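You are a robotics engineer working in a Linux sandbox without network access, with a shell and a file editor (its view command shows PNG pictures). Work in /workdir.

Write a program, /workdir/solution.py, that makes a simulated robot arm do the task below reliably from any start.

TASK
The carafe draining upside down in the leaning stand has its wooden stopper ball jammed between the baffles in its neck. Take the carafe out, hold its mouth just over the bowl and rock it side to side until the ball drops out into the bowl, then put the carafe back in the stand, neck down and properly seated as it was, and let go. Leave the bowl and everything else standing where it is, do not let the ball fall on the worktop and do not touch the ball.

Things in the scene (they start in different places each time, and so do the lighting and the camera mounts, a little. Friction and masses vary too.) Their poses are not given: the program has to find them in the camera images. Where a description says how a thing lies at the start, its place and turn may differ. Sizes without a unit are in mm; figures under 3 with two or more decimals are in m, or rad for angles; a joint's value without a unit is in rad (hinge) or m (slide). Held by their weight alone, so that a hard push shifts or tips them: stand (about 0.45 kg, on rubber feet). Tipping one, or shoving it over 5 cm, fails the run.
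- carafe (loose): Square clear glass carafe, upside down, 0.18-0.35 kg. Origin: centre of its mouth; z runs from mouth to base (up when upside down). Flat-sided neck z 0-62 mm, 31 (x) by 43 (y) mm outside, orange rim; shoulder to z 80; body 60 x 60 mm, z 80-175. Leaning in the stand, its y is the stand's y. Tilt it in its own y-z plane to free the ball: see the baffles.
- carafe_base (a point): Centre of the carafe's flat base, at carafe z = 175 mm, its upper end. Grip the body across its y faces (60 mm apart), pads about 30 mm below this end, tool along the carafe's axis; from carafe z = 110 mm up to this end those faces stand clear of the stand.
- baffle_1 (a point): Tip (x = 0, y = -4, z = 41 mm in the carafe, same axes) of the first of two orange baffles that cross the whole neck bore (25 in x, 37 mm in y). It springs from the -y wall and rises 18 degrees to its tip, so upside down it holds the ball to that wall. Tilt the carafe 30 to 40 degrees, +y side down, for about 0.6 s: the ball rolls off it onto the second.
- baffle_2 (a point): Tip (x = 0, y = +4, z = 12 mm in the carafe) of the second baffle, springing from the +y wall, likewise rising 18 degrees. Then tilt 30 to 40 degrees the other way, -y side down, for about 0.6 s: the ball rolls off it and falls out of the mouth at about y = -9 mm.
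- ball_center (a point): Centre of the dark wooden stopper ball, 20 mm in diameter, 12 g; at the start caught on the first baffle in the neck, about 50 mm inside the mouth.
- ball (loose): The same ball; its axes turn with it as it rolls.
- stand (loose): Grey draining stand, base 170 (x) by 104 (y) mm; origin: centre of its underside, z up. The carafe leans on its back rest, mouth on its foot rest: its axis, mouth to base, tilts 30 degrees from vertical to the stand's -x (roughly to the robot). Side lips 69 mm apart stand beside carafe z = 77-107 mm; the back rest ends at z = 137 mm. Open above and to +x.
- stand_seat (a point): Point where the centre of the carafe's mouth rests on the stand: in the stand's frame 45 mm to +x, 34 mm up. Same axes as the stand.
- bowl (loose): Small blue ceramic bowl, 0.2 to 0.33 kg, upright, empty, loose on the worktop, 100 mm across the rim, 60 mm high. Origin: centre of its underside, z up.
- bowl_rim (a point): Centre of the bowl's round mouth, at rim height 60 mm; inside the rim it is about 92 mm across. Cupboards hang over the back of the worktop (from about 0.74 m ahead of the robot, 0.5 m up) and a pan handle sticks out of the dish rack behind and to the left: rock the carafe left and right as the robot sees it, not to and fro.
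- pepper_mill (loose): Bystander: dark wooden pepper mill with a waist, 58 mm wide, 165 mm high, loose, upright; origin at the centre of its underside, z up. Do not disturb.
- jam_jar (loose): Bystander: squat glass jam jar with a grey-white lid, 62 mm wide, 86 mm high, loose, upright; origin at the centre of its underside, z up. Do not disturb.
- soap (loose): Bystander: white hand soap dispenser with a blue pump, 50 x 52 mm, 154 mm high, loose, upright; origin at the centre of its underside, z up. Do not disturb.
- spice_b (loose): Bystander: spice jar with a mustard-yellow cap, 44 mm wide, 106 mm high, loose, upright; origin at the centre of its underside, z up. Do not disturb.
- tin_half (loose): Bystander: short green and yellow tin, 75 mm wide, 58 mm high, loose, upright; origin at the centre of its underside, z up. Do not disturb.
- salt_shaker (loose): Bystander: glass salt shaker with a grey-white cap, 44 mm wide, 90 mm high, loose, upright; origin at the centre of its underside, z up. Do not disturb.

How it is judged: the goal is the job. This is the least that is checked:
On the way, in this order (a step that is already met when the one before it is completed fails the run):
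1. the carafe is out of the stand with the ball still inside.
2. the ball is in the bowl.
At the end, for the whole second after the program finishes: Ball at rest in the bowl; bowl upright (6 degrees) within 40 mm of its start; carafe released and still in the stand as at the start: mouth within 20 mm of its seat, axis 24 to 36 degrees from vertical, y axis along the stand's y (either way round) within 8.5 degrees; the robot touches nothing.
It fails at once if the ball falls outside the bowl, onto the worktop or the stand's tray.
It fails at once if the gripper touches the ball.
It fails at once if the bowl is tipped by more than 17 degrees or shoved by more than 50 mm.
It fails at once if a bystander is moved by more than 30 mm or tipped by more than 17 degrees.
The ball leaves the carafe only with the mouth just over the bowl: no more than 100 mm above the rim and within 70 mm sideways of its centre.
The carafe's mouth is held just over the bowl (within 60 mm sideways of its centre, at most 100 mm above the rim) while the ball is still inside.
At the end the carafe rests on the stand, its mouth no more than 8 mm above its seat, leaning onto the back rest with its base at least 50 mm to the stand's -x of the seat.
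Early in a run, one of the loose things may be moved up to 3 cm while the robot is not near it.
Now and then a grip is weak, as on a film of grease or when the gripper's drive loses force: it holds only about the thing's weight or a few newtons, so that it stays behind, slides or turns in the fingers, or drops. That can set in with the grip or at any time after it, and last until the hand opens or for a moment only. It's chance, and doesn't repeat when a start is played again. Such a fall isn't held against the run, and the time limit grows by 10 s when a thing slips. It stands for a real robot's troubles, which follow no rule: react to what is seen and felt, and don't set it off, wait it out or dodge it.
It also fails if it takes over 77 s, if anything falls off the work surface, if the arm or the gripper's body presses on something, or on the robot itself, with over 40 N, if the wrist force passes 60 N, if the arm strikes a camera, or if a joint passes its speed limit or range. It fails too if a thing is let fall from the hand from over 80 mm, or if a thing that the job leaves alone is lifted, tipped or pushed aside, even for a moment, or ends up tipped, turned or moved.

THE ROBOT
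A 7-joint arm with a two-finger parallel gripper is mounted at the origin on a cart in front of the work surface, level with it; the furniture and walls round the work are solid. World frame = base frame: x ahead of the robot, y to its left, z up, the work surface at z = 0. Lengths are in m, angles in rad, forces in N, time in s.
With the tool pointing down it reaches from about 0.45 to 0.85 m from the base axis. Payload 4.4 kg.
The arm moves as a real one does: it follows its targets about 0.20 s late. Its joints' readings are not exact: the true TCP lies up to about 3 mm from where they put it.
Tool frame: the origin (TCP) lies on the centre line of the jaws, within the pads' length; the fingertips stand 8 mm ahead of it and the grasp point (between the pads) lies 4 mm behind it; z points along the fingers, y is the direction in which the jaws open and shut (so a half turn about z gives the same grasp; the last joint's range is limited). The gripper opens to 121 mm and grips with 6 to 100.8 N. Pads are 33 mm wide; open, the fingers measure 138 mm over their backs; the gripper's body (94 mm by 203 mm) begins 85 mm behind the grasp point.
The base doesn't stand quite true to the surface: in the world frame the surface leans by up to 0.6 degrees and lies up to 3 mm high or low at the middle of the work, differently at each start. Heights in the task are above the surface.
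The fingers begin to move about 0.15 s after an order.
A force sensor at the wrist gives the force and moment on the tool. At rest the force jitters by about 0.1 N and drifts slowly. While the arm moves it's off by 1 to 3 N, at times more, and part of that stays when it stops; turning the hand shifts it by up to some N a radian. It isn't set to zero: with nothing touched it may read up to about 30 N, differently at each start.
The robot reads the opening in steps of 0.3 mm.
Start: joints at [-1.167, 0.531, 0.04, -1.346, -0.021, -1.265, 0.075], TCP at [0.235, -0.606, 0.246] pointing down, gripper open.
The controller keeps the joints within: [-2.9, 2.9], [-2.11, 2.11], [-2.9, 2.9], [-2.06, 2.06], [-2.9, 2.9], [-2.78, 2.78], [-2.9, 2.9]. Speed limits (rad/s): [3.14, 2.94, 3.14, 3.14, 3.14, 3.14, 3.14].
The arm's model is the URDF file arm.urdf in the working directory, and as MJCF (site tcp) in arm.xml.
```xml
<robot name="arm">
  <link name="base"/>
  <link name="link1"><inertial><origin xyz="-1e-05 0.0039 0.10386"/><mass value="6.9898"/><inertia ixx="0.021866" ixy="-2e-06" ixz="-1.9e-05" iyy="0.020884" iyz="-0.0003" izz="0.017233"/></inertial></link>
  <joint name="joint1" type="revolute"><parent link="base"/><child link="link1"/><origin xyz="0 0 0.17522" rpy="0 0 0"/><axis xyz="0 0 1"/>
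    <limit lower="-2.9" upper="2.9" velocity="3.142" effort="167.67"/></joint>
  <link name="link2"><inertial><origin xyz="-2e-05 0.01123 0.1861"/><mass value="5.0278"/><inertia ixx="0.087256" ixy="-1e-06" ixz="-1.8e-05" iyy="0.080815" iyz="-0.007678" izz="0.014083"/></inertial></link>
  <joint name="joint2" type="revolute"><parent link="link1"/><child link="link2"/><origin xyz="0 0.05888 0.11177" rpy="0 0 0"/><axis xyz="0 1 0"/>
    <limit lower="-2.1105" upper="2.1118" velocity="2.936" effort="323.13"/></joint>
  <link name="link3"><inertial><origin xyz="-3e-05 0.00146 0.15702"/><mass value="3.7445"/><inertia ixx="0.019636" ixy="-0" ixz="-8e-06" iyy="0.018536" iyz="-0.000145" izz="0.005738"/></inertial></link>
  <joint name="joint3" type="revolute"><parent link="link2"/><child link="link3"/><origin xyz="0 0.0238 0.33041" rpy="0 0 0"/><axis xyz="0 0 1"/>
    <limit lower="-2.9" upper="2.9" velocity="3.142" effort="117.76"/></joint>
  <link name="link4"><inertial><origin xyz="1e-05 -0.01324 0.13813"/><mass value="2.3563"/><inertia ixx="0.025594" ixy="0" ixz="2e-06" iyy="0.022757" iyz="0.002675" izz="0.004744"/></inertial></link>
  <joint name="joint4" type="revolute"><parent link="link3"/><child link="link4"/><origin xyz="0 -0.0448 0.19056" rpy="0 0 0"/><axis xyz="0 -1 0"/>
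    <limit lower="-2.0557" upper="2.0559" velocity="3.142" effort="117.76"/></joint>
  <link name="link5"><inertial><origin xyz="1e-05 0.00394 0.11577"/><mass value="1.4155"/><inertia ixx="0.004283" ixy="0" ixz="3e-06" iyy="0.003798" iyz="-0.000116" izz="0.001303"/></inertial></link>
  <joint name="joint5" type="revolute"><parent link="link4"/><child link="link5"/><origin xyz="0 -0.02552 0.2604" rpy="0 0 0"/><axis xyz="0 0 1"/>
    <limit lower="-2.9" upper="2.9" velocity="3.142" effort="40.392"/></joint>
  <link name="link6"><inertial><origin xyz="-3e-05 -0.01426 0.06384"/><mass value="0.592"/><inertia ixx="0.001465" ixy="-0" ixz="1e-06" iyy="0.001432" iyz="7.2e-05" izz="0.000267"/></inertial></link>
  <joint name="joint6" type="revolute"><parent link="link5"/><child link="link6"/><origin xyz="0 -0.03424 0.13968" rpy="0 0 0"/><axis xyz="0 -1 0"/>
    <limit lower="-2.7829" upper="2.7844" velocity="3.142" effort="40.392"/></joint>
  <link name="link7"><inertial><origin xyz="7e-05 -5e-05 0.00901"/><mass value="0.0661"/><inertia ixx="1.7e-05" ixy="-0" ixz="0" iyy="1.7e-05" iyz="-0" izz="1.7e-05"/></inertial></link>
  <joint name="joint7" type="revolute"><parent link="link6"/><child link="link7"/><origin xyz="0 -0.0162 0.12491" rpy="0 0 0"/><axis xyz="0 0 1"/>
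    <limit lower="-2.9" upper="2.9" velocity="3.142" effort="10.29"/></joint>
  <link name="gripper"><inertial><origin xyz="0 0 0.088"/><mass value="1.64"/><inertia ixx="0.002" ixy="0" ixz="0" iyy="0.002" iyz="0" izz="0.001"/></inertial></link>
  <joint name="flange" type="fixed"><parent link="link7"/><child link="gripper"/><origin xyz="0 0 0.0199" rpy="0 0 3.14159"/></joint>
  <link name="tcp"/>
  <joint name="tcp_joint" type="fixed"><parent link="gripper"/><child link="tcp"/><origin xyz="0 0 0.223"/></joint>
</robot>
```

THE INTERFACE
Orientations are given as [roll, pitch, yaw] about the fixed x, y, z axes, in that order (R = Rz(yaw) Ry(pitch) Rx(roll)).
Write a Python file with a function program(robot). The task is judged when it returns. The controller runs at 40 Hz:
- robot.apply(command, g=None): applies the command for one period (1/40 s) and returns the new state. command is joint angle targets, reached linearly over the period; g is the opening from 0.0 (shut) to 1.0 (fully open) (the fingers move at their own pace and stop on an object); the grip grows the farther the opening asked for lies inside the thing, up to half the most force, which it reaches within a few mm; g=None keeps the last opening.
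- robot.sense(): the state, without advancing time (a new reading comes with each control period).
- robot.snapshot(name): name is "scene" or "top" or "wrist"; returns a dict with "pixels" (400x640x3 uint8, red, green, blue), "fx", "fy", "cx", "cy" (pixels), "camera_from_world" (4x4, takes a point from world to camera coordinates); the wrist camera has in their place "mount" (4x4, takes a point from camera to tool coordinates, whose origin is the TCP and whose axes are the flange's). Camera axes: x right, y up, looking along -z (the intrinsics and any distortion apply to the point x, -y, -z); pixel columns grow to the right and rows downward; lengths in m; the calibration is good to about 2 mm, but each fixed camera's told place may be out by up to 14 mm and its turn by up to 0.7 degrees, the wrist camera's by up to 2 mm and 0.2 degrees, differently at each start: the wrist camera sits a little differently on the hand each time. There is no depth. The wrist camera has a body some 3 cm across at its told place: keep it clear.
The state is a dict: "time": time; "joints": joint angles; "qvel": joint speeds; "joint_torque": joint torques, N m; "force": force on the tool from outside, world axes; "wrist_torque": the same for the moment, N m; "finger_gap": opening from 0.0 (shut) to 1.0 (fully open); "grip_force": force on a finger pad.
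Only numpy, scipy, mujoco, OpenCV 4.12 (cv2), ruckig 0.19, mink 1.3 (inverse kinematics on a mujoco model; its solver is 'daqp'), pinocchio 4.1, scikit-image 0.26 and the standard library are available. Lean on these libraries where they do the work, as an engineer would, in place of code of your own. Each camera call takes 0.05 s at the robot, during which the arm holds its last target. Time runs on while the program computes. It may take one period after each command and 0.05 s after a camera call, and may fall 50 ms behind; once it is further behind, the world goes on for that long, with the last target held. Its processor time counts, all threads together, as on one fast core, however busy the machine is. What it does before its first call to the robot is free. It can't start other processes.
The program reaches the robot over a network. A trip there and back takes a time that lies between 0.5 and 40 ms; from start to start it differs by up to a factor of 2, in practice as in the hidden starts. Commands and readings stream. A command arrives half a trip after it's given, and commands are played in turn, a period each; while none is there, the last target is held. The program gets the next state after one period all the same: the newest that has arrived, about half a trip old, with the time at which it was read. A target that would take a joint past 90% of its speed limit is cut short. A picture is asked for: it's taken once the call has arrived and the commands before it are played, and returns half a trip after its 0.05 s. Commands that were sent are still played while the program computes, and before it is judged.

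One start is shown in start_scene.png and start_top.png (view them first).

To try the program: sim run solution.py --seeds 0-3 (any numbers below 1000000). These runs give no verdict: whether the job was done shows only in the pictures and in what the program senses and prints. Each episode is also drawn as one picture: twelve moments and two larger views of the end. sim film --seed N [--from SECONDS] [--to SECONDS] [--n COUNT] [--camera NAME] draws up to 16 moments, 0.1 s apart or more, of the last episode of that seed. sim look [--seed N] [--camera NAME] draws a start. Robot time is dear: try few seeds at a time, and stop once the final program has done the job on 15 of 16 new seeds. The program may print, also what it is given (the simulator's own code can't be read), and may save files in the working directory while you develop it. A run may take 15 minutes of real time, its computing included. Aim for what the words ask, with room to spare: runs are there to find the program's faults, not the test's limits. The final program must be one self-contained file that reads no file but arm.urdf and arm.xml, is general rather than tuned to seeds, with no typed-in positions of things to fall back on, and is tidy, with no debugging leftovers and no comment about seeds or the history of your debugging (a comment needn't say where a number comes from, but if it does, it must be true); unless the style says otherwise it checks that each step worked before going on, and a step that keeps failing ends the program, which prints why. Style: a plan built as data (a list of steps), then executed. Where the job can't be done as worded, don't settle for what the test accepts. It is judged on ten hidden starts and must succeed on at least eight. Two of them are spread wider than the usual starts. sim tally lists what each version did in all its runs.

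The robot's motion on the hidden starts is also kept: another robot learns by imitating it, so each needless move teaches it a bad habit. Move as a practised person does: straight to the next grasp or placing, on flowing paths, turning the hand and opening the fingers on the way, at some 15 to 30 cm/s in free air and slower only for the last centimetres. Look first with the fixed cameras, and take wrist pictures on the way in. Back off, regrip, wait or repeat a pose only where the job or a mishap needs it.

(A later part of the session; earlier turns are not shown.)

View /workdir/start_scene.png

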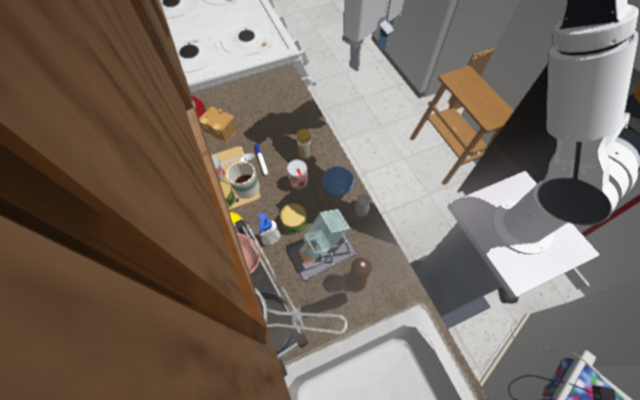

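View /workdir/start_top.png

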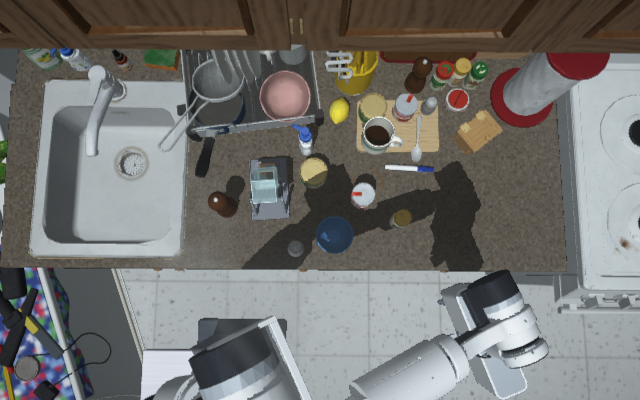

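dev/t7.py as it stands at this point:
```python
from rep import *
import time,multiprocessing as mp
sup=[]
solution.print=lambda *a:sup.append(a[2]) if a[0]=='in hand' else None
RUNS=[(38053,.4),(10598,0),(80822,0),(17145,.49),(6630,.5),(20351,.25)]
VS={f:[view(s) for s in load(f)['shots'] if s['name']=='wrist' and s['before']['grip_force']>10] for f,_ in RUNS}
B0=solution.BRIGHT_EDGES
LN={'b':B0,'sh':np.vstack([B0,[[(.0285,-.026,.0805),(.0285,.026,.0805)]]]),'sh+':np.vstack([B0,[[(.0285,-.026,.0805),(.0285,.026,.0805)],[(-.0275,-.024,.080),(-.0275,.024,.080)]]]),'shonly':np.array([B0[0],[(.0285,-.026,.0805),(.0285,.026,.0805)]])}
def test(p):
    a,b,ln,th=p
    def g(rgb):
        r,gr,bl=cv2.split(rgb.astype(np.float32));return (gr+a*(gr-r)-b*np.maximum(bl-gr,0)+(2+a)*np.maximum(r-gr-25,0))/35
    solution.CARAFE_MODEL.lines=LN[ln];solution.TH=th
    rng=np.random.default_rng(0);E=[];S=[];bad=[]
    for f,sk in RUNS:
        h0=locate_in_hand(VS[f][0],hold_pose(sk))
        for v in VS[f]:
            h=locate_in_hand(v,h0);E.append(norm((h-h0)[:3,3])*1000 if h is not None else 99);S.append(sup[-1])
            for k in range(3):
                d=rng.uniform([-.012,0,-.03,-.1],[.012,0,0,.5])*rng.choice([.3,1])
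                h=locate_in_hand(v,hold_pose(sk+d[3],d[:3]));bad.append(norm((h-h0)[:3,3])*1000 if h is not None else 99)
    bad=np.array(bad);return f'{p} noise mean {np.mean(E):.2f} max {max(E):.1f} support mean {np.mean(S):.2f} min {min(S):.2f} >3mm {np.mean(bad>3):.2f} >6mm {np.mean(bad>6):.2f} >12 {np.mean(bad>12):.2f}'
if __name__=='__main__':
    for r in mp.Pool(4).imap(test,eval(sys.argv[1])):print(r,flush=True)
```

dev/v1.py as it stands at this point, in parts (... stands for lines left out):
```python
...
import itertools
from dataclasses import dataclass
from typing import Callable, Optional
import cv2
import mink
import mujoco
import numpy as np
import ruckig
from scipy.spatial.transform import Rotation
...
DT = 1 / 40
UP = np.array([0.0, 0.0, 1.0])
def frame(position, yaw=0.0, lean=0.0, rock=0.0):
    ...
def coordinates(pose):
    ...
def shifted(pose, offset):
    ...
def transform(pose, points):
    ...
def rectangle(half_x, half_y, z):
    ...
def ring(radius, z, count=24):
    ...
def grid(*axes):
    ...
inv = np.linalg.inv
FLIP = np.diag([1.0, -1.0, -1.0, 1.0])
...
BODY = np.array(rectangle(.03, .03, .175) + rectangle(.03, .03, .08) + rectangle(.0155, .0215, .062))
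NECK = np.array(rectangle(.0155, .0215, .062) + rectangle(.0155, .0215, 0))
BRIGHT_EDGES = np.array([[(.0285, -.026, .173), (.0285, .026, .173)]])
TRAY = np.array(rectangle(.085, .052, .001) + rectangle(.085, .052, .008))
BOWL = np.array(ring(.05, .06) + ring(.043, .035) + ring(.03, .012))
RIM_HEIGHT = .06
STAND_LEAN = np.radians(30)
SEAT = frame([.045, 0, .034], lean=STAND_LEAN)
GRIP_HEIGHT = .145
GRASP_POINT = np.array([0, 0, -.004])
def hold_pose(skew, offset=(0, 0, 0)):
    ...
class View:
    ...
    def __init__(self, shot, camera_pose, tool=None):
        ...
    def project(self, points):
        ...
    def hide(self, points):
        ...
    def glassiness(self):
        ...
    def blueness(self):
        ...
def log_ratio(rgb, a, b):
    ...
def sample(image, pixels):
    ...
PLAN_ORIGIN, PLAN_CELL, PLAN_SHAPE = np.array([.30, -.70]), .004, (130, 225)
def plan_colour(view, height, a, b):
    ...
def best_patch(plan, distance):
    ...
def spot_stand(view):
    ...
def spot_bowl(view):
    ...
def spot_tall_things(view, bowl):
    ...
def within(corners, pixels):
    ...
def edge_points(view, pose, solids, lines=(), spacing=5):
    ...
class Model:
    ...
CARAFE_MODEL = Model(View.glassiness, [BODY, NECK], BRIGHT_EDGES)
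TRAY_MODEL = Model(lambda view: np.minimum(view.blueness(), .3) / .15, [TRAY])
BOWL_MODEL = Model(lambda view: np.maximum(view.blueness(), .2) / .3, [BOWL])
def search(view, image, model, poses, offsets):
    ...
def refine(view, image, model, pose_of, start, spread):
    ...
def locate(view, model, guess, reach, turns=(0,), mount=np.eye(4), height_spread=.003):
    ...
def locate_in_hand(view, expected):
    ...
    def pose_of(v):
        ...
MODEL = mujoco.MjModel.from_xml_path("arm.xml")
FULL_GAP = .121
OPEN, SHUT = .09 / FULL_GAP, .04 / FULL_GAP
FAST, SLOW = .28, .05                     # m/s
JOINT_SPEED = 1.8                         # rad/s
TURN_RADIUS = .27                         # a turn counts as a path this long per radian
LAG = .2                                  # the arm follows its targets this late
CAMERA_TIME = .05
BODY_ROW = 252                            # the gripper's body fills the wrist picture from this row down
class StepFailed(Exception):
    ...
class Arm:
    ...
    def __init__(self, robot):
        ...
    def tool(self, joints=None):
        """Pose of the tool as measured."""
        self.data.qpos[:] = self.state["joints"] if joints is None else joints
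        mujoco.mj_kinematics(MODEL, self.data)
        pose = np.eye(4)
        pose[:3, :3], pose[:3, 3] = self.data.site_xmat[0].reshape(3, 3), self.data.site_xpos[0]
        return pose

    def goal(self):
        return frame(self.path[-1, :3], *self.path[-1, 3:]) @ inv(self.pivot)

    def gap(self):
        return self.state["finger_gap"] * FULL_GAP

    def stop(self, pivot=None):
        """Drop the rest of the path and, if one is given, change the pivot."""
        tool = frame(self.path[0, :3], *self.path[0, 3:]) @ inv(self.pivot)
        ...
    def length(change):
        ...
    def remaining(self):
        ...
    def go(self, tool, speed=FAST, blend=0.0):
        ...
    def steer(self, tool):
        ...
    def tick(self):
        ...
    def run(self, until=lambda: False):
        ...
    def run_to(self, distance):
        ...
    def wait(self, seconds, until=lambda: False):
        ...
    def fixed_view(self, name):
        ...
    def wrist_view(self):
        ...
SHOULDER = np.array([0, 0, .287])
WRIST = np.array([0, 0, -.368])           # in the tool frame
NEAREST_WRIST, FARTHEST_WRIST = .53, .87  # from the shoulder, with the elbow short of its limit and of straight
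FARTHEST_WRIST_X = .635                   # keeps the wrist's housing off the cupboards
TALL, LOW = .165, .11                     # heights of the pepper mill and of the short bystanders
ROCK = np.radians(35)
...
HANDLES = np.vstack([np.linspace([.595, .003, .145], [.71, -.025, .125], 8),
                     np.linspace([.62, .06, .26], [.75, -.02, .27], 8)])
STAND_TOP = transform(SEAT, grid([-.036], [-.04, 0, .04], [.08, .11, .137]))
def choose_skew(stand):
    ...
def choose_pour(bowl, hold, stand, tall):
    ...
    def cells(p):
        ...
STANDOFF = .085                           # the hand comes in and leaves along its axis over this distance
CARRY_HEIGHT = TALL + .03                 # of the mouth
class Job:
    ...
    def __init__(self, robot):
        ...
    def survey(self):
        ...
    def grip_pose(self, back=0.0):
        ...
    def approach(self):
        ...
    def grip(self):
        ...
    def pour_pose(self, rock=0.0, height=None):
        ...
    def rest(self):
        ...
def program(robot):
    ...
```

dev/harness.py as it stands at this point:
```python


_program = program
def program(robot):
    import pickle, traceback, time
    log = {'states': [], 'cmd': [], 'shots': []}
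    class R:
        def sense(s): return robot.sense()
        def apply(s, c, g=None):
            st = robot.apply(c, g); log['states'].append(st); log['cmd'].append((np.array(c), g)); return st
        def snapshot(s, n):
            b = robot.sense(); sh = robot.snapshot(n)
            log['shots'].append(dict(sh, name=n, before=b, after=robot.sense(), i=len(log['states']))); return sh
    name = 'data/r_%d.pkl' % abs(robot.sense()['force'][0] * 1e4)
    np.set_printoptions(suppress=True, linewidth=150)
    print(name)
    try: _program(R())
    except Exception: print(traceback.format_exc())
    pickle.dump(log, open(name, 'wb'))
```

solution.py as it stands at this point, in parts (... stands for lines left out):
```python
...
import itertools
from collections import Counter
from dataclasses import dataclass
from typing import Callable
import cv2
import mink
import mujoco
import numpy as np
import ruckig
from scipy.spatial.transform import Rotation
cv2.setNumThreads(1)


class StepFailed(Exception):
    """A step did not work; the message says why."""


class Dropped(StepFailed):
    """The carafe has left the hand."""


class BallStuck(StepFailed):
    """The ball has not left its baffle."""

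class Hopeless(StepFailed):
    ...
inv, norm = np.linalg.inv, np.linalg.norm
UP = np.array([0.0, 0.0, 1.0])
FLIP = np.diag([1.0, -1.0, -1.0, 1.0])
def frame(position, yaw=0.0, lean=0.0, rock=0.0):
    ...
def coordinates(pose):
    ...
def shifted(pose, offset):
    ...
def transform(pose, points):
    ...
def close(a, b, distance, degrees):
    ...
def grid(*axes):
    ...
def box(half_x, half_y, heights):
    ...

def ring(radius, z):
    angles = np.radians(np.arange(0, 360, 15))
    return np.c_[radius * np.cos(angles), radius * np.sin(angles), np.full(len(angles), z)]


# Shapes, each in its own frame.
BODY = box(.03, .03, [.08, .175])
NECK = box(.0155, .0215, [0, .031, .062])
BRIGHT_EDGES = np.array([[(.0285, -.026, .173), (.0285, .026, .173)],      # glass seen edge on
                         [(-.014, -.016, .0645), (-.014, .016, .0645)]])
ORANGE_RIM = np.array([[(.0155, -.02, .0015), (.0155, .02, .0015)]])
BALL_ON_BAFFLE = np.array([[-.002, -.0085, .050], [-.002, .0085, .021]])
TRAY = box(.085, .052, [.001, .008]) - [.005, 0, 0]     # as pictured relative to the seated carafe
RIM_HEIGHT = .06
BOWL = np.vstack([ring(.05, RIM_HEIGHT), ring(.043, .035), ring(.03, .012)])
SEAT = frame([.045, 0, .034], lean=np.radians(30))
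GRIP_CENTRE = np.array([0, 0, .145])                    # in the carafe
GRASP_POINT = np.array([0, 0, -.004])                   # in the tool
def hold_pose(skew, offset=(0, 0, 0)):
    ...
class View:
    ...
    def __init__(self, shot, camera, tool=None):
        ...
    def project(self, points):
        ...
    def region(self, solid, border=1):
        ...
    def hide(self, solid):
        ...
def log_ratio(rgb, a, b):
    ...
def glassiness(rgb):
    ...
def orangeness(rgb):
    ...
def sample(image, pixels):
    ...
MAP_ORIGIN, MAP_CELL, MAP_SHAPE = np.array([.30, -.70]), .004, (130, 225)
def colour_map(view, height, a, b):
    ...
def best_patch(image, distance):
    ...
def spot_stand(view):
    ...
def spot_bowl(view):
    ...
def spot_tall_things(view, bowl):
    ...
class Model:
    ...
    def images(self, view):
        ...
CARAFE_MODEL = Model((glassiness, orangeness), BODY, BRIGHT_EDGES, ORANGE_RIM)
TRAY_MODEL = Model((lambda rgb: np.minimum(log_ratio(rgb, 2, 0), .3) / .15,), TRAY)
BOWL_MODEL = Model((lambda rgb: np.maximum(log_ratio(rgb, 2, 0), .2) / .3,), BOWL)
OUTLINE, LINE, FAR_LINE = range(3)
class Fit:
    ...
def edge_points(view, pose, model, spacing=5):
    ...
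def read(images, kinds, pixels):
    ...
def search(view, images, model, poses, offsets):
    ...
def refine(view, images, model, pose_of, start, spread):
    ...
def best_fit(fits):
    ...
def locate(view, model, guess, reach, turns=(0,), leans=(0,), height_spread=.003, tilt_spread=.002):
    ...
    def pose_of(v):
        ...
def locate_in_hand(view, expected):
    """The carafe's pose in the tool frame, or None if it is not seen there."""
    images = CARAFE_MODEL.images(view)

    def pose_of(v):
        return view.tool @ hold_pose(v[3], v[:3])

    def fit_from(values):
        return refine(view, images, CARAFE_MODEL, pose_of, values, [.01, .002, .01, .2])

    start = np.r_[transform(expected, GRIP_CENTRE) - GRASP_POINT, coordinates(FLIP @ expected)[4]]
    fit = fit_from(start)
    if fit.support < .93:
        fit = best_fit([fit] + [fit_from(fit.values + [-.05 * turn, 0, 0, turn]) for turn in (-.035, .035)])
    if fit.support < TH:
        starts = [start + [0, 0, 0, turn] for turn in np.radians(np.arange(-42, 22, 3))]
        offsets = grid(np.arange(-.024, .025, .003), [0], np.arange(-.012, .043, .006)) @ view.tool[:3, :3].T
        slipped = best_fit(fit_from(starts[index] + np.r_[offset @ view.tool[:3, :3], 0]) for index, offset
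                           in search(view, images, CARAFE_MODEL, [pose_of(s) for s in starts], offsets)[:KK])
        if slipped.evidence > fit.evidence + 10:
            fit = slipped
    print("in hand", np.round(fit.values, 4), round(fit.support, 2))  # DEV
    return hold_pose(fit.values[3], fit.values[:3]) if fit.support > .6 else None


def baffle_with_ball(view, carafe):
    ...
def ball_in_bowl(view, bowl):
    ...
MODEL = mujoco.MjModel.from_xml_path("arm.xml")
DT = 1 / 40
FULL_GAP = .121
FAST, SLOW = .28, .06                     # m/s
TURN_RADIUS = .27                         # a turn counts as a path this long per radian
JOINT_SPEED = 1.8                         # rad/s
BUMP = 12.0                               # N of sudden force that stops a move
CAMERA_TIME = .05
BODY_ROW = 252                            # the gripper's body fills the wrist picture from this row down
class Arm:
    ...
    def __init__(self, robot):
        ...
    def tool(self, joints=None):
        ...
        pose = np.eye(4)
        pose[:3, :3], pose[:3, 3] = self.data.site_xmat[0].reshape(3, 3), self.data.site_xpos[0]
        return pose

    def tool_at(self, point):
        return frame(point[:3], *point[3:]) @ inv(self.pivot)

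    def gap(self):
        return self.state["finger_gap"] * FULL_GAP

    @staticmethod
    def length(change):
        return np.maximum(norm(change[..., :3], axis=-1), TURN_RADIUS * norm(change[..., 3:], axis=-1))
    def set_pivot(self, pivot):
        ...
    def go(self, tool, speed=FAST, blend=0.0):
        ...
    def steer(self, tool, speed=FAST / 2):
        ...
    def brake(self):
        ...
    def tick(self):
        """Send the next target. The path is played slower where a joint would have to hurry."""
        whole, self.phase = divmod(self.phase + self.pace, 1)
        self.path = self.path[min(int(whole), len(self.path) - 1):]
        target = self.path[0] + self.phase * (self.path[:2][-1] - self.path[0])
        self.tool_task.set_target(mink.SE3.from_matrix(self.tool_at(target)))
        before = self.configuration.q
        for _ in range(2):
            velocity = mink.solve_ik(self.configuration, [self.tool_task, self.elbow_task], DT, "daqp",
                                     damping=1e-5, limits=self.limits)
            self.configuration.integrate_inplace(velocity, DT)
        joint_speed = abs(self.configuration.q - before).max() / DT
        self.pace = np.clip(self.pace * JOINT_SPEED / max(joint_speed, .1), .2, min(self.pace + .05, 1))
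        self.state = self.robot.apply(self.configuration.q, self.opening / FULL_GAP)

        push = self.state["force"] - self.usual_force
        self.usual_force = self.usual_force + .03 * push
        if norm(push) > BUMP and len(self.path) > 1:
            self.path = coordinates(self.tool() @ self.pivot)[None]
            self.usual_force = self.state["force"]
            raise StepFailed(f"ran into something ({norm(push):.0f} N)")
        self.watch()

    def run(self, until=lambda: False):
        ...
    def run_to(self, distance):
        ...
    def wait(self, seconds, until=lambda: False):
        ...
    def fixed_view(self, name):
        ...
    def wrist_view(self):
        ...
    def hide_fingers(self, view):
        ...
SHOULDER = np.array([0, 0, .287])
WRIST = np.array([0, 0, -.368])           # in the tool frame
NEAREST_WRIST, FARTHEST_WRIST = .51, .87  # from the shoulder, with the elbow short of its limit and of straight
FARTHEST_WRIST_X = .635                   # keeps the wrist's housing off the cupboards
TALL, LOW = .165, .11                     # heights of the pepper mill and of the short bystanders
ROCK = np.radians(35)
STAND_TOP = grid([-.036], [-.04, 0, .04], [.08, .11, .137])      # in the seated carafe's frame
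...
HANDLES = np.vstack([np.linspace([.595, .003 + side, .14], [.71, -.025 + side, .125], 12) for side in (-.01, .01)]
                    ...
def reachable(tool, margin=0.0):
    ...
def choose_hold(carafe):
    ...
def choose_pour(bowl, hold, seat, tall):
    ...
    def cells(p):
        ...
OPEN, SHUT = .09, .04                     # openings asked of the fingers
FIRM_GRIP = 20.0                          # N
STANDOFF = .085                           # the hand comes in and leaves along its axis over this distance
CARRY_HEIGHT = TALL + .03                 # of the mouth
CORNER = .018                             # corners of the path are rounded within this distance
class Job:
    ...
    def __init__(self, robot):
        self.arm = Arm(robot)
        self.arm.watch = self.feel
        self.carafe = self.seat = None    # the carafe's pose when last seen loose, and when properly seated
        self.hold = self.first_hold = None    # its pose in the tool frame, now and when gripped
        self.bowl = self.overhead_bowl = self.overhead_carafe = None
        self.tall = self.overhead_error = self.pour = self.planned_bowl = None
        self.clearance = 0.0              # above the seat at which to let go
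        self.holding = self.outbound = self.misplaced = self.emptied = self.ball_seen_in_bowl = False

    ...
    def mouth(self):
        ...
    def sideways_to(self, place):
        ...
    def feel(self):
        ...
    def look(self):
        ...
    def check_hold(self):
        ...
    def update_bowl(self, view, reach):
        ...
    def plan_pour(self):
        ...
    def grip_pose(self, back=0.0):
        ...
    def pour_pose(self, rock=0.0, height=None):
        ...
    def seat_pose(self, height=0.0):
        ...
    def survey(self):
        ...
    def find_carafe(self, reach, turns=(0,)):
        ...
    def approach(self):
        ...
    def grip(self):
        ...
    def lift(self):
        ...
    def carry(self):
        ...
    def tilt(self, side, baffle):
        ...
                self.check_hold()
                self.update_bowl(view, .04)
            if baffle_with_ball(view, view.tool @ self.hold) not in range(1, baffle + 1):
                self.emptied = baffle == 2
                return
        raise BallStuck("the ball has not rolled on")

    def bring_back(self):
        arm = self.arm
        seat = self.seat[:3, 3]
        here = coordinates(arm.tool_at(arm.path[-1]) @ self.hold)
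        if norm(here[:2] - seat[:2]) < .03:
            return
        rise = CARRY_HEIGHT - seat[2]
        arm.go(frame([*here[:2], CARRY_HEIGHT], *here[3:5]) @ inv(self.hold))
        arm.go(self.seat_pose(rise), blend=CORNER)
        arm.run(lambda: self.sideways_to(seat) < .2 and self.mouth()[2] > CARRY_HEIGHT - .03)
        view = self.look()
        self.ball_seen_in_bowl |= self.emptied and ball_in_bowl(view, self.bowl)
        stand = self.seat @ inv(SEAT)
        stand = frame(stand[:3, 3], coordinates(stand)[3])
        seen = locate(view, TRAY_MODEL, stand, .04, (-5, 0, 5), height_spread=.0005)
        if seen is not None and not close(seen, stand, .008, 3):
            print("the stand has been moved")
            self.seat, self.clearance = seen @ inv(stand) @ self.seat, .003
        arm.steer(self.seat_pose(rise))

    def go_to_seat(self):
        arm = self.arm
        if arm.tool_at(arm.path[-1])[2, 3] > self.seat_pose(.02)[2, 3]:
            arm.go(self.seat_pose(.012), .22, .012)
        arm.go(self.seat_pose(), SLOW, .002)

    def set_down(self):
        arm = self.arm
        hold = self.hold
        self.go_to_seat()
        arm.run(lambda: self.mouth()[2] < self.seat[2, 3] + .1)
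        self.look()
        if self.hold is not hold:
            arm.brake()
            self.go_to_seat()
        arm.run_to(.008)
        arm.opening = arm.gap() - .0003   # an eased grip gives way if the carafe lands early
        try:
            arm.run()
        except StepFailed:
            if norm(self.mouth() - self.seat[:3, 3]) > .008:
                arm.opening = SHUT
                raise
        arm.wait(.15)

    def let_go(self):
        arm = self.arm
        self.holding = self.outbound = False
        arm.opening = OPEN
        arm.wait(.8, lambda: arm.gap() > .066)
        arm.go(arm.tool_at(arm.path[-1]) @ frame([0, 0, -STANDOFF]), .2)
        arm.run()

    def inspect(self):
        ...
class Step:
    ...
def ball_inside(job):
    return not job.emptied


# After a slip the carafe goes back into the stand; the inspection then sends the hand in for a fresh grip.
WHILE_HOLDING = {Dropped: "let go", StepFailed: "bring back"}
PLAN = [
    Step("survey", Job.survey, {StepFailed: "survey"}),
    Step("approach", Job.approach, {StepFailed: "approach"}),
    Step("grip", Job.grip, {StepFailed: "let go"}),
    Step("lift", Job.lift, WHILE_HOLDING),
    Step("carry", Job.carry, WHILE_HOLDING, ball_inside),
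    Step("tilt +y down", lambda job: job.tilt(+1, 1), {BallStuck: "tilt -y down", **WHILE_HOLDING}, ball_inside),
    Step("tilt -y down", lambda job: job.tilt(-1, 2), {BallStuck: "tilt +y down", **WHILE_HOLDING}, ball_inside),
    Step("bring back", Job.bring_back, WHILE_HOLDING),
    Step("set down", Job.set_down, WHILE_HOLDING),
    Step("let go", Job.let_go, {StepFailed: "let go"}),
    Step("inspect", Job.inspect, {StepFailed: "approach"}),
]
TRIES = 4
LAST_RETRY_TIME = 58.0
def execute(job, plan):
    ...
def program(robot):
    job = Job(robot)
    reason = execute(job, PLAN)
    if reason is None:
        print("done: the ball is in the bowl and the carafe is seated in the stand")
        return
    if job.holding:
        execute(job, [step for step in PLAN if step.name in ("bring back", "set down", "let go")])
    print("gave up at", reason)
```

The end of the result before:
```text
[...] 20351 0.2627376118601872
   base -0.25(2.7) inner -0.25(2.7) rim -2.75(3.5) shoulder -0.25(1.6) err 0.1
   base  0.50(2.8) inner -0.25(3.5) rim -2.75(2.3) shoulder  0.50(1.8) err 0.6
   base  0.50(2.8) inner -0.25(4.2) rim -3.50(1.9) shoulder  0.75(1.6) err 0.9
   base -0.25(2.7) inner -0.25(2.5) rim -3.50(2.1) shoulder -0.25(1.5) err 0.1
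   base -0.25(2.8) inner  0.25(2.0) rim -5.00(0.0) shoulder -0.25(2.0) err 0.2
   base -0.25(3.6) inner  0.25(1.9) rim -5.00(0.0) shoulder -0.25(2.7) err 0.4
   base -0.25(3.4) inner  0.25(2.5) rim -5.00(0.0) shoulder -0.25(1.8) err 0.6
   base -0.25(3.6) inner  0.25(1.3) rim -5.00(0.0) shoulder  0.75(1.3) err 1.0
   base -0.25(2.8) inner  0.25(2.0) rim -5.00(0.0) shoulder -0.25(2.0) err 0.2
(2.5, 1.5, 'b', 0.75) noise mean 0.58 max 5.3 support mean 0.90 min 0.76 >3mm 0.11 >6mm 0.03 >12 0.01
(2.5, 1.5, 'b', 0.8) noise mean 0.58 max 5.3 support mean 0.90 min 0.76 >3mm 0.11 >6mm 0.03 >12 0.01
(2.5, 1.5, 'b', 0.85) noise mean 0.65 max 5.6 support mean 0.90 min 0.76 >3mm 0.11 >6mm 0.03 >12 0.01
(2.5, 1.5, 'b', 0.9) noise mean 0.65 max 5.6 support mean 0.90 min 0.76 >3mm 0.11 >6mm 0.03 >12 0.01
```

```bash
cd /workdir; python3 - <<'E'
t=open('dev/t7.py').read()
t=t.replace("a,b,ln,th=p","zs,zi,zb=p;th=.8;ln='b';solution.CARAFE_MODEL.solid=box(.03,.03,[zs,.175]);B0[1,:,2]=zi;B0[0,:,2]=zb")
t=t.replace("        for v in VS[f]:","        SK.append(round(float(coordinates(FLIP@h0)[4]),3))\n        for v in VS[f]:").replace("E=[];","E=[];SK=[];").replace(">12 {np.mean(bad>12):.2f}'",">12 {np.mean(bad>12):.2f} {SK}'")
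open('dev/t7.py','w').write(t)
E
OMP_NUM_THREADS=1 OPENBLAS_NUM_THREADS=1 python3 dev/t7.py "[(a,b,c) for a in (.0785,.077,.0755) for b in (.061,.0625,.064) for c in (.173,.1738)]"
```

```text
(0.0785, 0.061, 0.173) noise mean 0.49 max 3.9 support mean 0.93 min 0.79 >3mm 0.06 >6mm 0.02 >12 0.02 [0.404, -0.006, 0.006, 0.507, 0.489, 0.251]
(0.0785, 0.061, 0.1738) noise mean 0.44 max 4.2 support mean 0.94 min 0.84 >3mm 0.05 >6mm 0.01 >12 0.01 [0.401, -0.009, 0.004, 0.501, 0.486, 0.246]
(0.0785, 0.0625, 0.173) noise mean 0.49 max 4.5 support mean 0.91 min 0.77 >3mm 0.08 >6mm 0.03 >12 0.02 [0.412, -0.006, 0.007, 0.512, 0.489, 0.256]
(0.0785, 0.0625, 0.1738) noise mean 0.45 max 4.0 support mean 0.93 min 0.77 >3mm 0.06 >6mm 0.02 >12 0.02 [0.407, -0.008, 0.005, 0.505, 0.486, 0.251]
(0.0785, 0.064, 0.173) noise mean 0.57 max 4.5 support mean 0.90 min 0.78 >3mm 0.07 >6mm 0.03 >12 0.02 [0.416, -0.005, 0.009, 0.512, 0.489, 0.258]
(0.0785, 0.064, 0.1738) noise mean 0.50 max 3.8 support mean 0.91 min 0.80 >3mm 0.04 >6mm 0.02 >12 0.01 [0.407, -0.007, 0.007, 0.504, 0.486, 0.251]
(0.077, 0.061, 0.173) noise mean 0.43 max 3.2 support mean 0.95 min 0.86 >3mm 0.00 >6mm 0.00 >12 0.00 [0.403, -0.008, 0.005, 0.501, 0.489, 0.248]
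(0.077, 0.061, 0.1738) noise mean 0.39 max 1.3 support mean 0.96 min 0.87 >3mm 0.01 >6mm 0.00 >12 0.00 [0.4, -0.01, 0.003, 0.499, 0.487, 0.244]
(0.077, 0.0625, 0.173) noise mean 0.53 max 3.5 support mean 0.92 min 0.81 >3mm 0.01 >6mm 0.01 >12 0.01 [0.405, -0.008, 0.006, 0.501, 0.489, 0.249]
(0.077, 0.0625, 0.1738) noise mean 0.51 max 3.2 support mean 0.93 min 0.82 >3mm 0.02 >6mm 0.01 >12 0.01 [0.399, -0.009, 0.004, 0.498, 0.487, 0.244]
(0.077, 0.064, 0.173) noise mean 0.50 max 1.7 support mean 0.91 min 0.81 >3mm 0.03 >6mm 0.02 >12 0.01 [0.403, -0.006, 0.007, 0.501, 0.489, 0.248]
(0.077, 0.064, 0.1738) noise mean 0.51 max 3.3 support mean 0.91 min 0.79 >3mm 0.03 >6mm 0.01 >12 0.01 [0.399, -0.008, 0.005, 0.498, 0.487, 0.243]
(0.0755, 0.061, 0.173) noise mean 0.51 max 2.3 support mean 0.93 min 0.74 >3mm 0.01 >6mm 0.00 >12 0.00 [0.4, -0.01, 0.003, 0.501, 0.489, 0.246]
(0.0755, 0.061, 0.1738) noise mean 0.51 max 2.9 support mean 0.93 min 0.79 >3mm 0.01 >6mm 0.00 >12 0.00 [0.395, -0.012, 0.002, 0.499, 0.487, 0.243]
(0.0755, 0.0625, 0.173) noise mean 0.57 max 3.2 support mean 0.90 min 0.71 >3mm 0.04 >6mm 0.01 >12 0.01 [0.397, -0.008, 0.005, 0.501, 0.489, 0.246]
(0.0755, 0.0625, 0.1738) noise mean 0.55 max 3.1 support mean 0.90 min 0.73 >3mm 0.04 >6mm 0.01 >12 0.01 [0.392, -0.01, 0.003, 0.499, 0.486, 0.242]
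(0.0755, 0.064, 0.173) noise mean 0.54 max 2.1 support mean 0.89 min 0.71 >3mm 0.03 >6mm 0.01 >12 0.01 [0.397, -0.007, 0.005, 0.5, 0.49, 0.245]
(0.0755, 0.064, 0.1738) noise mean 0.57 max 3.4 support mean 0.88 min 0.70 >3mm 0.09 >6mm 0.02 >12 0.01 [0.392, -0.009, 0.002, 0.498, 0.486, 0.242]
```

```bash
cd /workdir; python3 - <<'E'
s=open('solution.py').read()
s=s.replace("BODY = box(.03, .03, [.08, .175])","BODY = box(.03, .03, [.077, .175])                      # its outline in a picture takes in the shoulder's edge")
s=s.replace("(.0285, -.026, .173), (.0285, .026, .173)]","(.0285, -.026, .174), (.0285, .026, .174)]").replace(".0645",".061")
s=s.replace("KK=4\nTH=.8\n","").replace("[:KK]","[:4]").replace("support < TH","support < .8")
s=s.replace('''    def bring_back(self):
        arm = self.arm
        seat = self.seat[:3, 3]
        here = coordinates(arm.tool_at(arm.path[-1]) @ self.hold)
        if norm(here[:2] - seat[:2]) < .03:
            return
        rise = CARRY_HEIGHT - seat[2]
        arm.go(frame([*here[:2], CARRY_HEIGHT], *here[3:5]) @ inv(self.hold))
''','''    def rise(self):
        """Add a leg straight up to the carrying height, taking out any tilt to the side."""
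        x, y, _, yaw, lean, _ = coordinates(self.arm.goal() @ self.hold)
        self.arm.go(frame([x, y, CARRY_HEIGHT], yaw, lean) @ inv(self.hold))

    def back_away(self):
        """Go where the carafe does not hide the stand from the wrist camera."""
        self.rise()
        self.arm.go(shifted(self.arm.goal(), [0, -.18, 0]), blend=CORNER)
        self.arm.run()
        self.blocked = False

    def bring_back(self):
        arm = self.arm
        seat = self.seat[:3, 3]
        if norm((arm.goal() @ self.hold)[:2, 3] - seat[:2]) < .03:
            return
        rise = CARRY_HEIGHT - seat[2]
        self.rise()
''')
a=s.index('    def set_down(self):');b=s.index('    def let_go(self):')
s=s[:a]+'''    def set_down(self):
        arm = self.arm
        hold = self.hold
        try:
            self.go_to_seat()
            arm.run(lambda: self.mouth()[2] < self.seat[2, 3] + .1)
            self.look()
            if self.hold is not hold:
                arm.brake()
                self.go_to_seat()
            arm.run_to(.008)
            arm.opening = arm.gap() - .0003       # an eased grip gives way if the carafe lands early
            arm.run()
        except Bumped:
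            if norm(self.mouth() - self.seat[:3, 3]) > .01:
                arm.opening, self.blocked = SHUT, True
                raise
        arm.wait(.15)

'''+s[b:]
s=s.replace('''class Dropped(StepFailed):''','''class Bumped(StepFailed):
    """The hand, or the carafe in it, has run into something."""


class Dropped(StepFailed):''')
s=s.replace('raise StepFailed(f"ran into','raise Bumped(f"ran into')
s=s.replace("arm.tool_at(arm.path[-1])","arm.goal()").replace('''    def gap(self):''','''    def goal(self):
        return self.tool_at(self.path[-1])

    def gap(self):''')
s=s.replace("self.holding = self.outbound = self.misplaced = self.emptied = self.ball_seen_in_bowl = False","self.holding = self.outbound = self.blocked = self.misplaced = False\n        self.emptied = self.ball_seen_in_bowl = False")
s=s.replace('''    Step("bring back", Job.bring_back, WHILE_HOLDING),
    Step("set down", Job.set_down, WHILE_HOLDING),''','''    Step("back away", Job.back_away, WHILE_HOLDING, lambda job: job.blocked),
    Step("bring back", Job.bring_back, WHILE_HOLDING),
    Step("set down", Job.set_down, {Bumped: "back away", **WHILE_HOLDING}),''')
s=s.replace('''("bring back", "set down", "let go")''','''("back away", "bring back", "set down", "let go")''')
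open('solution.py','w').write(s)
h=open('dev/harness.py').read()
h=h.replace("st = robot.apply(c, g); log","g = FG(g, robot.sense()); st = FS(robot.apply(c, g)); log").replace("def sense(s): return robot.sense()","def sense(s): return FS(robot.sense())")
h=h.replace("_program = program","_program = program\nFG = lambda g, s: g\nFS = lambda s: s")
open('dev/harness.py','w').write(h)
E
cat > dev/fA.py <<'E'
# first grip holds nothing; later a momentary release in mid carry
Z={'ph':0,'n':0}
def FG(g,s):
    shut=g<.52
    if Z['ph']==0 and shut:Z['ph']=1
    if Z['ph']==1:
        if shut:return .0606/.121
        Z['ph']=2
    if Z['ph']==2 and shut:
        Z['n']+=1
        if Z['n'] in(82,83):return .0603/.121
    return g
def FS(s):
    s=dict(s)
    if Z['ph']>0 and s['finger_gap']<.505:s['grip_force']=50.
    return s
E
cat > dev/fC.py <<'E'
# believed stand and bowl displaced after the lift; first set-down forced nearly upright
_lift=Job.lift;_r=reachable;Z={'n':0}
def lift(job):
    global reachable
    _lift(job);Z['n']+=1
    if Z['n']==1:
        job.seat=shifted(job.seat,[.012,.02,0]);job.bowl=job.bowl+[-.02,.022,0]
        reachable=lambda tool,margin=0.:_r(tool,margin) and (margin>0 or coordinates(tool@job.hold)[4]<np.radians(7))
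PLAN[3].action=lift
E
for p in "A 4" "C 2"; do set -- $p; cat solution.py dev/harness.py dev/f$1.py > dev/fault$1.py; sim run dev/fault$1.py --seeds $2; done
```

```text
seed 4: ran (26.15 s)
  peaks (forces smoothed over 0.04 s; joint_speed as a share of its limit): {'wrist_N': 6.45, 'joint_speed': 0.55}
  printed:
    data/r_85925.pkl
    locate 8 2 [ 0.5202 -0.2234  0.0307 -0.3406  0.5232  0.0002] 0.94 0.0006
    locate 8 2 [ 0.5198 -0.2244  0.0298 -0.3381  0.5232  0.0003] 1.0 0.0003
    in hand [-0.0002 -0.0006 -0.0031  0.4498] 0.99
    pour [0.    0.    0.095] [ 0. 20.] 0.0
    in hand [-0.0004 -0.0007  0.0066  0.4486] 1.0
    4.0 s, lift: the carafe has slipped in the fingers
    in hand [-0.0011 -0.0006  0.0125  0.4536] 1.0
    locate 8 2 [ 0.5199 -0.2245  0.0301 -0.3337  0.5237  0.003 ] 1.0 0.0009
    5.9 s, inspect: the ball is still in the carafe
    locate 8 2 [ 0.5198 -0.2242  0.0299 -0.3358  0.5212  0.0006] 1.0 0.0004
    locate 8 2 [ 0.5197 -0.2241  0.0309 -0.3367  0.5216  0.0008] 1.0 0.0004
    in hand [-0.0004 -0.0007 -0.0007  0.4554] 1.0
    pour [0.    0.    0.095] [-5. 25.] 0.0
    in hand [-0.0003 -0.0007 -0.0007  0.4544] 1.0
    in hand [-0.0003 -0.0008 -0.0017  0.4474] 0.98
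    locate 72 0 [ 0.5969 -0.3058 -0.0009 -0.0085 -0.0001 -0.0002] 1.0 0.0004
    in hand [ 0.     -0.0007  0.0046  0.44  ] 1.0
    10.7 s, tilt +y down: the carafe has slipped in the fingers
    in hand [-0.0001 -0.0008  0.0038  0.4384] 1.0
    locate 8 0 [ 0.4772 -0.2101 -0.0016 -0.3334  0.      0.    ] 0.97 0.0004
    in hand [-0.     -0.0008  0.0044  0.4414] 1.0
    locate 8 2 [ 0.5199 -0.2241  0.031  -0.3316  0.5219  0.0044] 1.0 0.0008
    14.4 s, inspect: the ball is still in the carafe
    locate 8 2 [ 0.5203 -0.224   0.0297 -0.3354  0.524   0.0008] 1.0 0.0004
    locate 8 2 [ 0.52   -0.2239  0.0317 -0.3357  0.5234  0.0009] 1.0 0.0004
    in hand [-0.0004 -0.0007 -0.0005  0.4519] 0.99
    pour [0.    0.    0.095] [-5. 25.] 0.0
    in hand [-0.0003 -0.0007 -0.0004  0.4516] 0.99
    in hand [-0.0003 -0.0007 -0.0004  0.4509] 1.0
    locate 72 0 [ 0.5969 -0.3059 -0.0009 -0.0028 -0.0002 -0.0002] 1.0 0.0004
    in hand [-0.0002 -0.0007 -0.0003  0.4492] 0.96
    locate 72 0 [ 0.5969 -0.3047 -0.0009 -0.0102  0.      0.    ] 0.94 0.0006
    baffles [0.017 0.059]
    in hand [-0.     -0.0009 -0.0005  0.4475] 1.0
    baffles [ 0.031 -0.022]
    in hand [-0.0003 -0.0009 -0.0008  0.4504] 0.93
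    locate 8 0 [ 0.4767 -0.2086 -0.0013 -0.3392  0.      0.    ] 0.65 0.0007
    in hand [-0.0003 -0.0007 -0.0002  0.45  ] 0.97
    locate 8 2 [ 0.5203 -0.2235  0.0311 -0.3323  0.5235  0.0043] 1.0 0.0008
    done: the ball is in the bowl and the carafe is seated in the stand
seed 4 drawn, picture: /workdir/pics/film_13_4.png
1 run
seed 2: ran (18.59 s, 0.07 s of it while the program computed)
  peaks (forces smoothed over 0.04 s; joint_speed as a share of its limit): {'wrist_N': 7.24, 'joint_speed': 0.52}
  printed:
    data/r_2851.pkl
    locate 8 2 [ 0.5363 -0.208   0.0301 -0.3287  0.523  -0.0001] 1.0 0.0006
    locate 8 2 [ 0.5356 -0.2091  0.0286 -0.3252  0.5227 -0.0003] 1.0 0.0004
    in hand [-0.0004 -0.0006 -0.0015  0.4148] 0.99
    pour [0.    0.    0.095] [-20.  25.] 0.0
    in hand [ 0.0001 -0.0006  0.0001  0.3785] 0.96
    4.0 s, lift: the carafe has slipped in the fingers
    in hand [ 0.0001 -0.0006  0.0003  0.379 ] 0.93
    locate 8 2 [ 0.5352 -0.2096  0.0296 -0.3284  0.523  -0.0051] 1.0 0.0008
    6.1 s, inspect: the ball is still in the carafe
    locate 8 2 [ 0.5348 -0.2102  0.0292 -0.3265  0.5198 -0.0003] 1.0 0.0004
    locate 8 2 [ 0.5349 -0.21    0.0291 -0.3256  0.5206 -0.0005] 1.0 0.0004
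    in hand [-0.0005 -0.0005 -0.0004  0.4212] 0.99
    pour [0.    0.    0.095] [-20.  25.] 0.0
    in hand [-0.0005 -0.0005 -0.0005  0.4179] 0.99
    in hand [-0.0005 -0.0005 -0.0002  0.4213] 0.97
    locate 72 0 [ 0.5644 -0.4265 -0.001   0.0308 -0.     -0.0003] 1.0 0.0006
    in hand [-0.0006 -0.0004  0.0003  0.4223] 0.97
    locate 72 0 [ 0.5662 -0.4241 -0.0011  0.0126  0.     -0.0001] 0.91 0.0006
    baffles [0.006 0.044]
    in hand [-0.0003 -0.0006 -0.0005  0.4186] 0.96
    baffles [ 0.018 -0.012]
    in hand [-0.0004 -0.0007 -0.0008  0.4152] 0.99
    locate 8 0 [ 0.4936 -0.1928 -0.0036 -0.3249  0.     -0.0001] 0.84 0.0004
    the stand has been moved
    in hand [-0.0004 -0.0007 -0.0006  0.4226] 0.95
    locate 8 2 [ 0.5323 -0.209   0.0305 -0.3265  0.5175  0.0031] 0.35 0.0018
    locate 8 2 [ 0.5751 -0.2033  0.0311 -0.2997  0.3995 -0.0465] 0.46 0.0013
    17.2 s, inspect: the carafe is not in the stand, and cannot be picked up from where it fell
    gave up at inspect: the carafe is not in the stand, and cannot be picked up from where it fell
seed 2 drawn, picture: /workdir/pics/film_14_2.png
1 run
```

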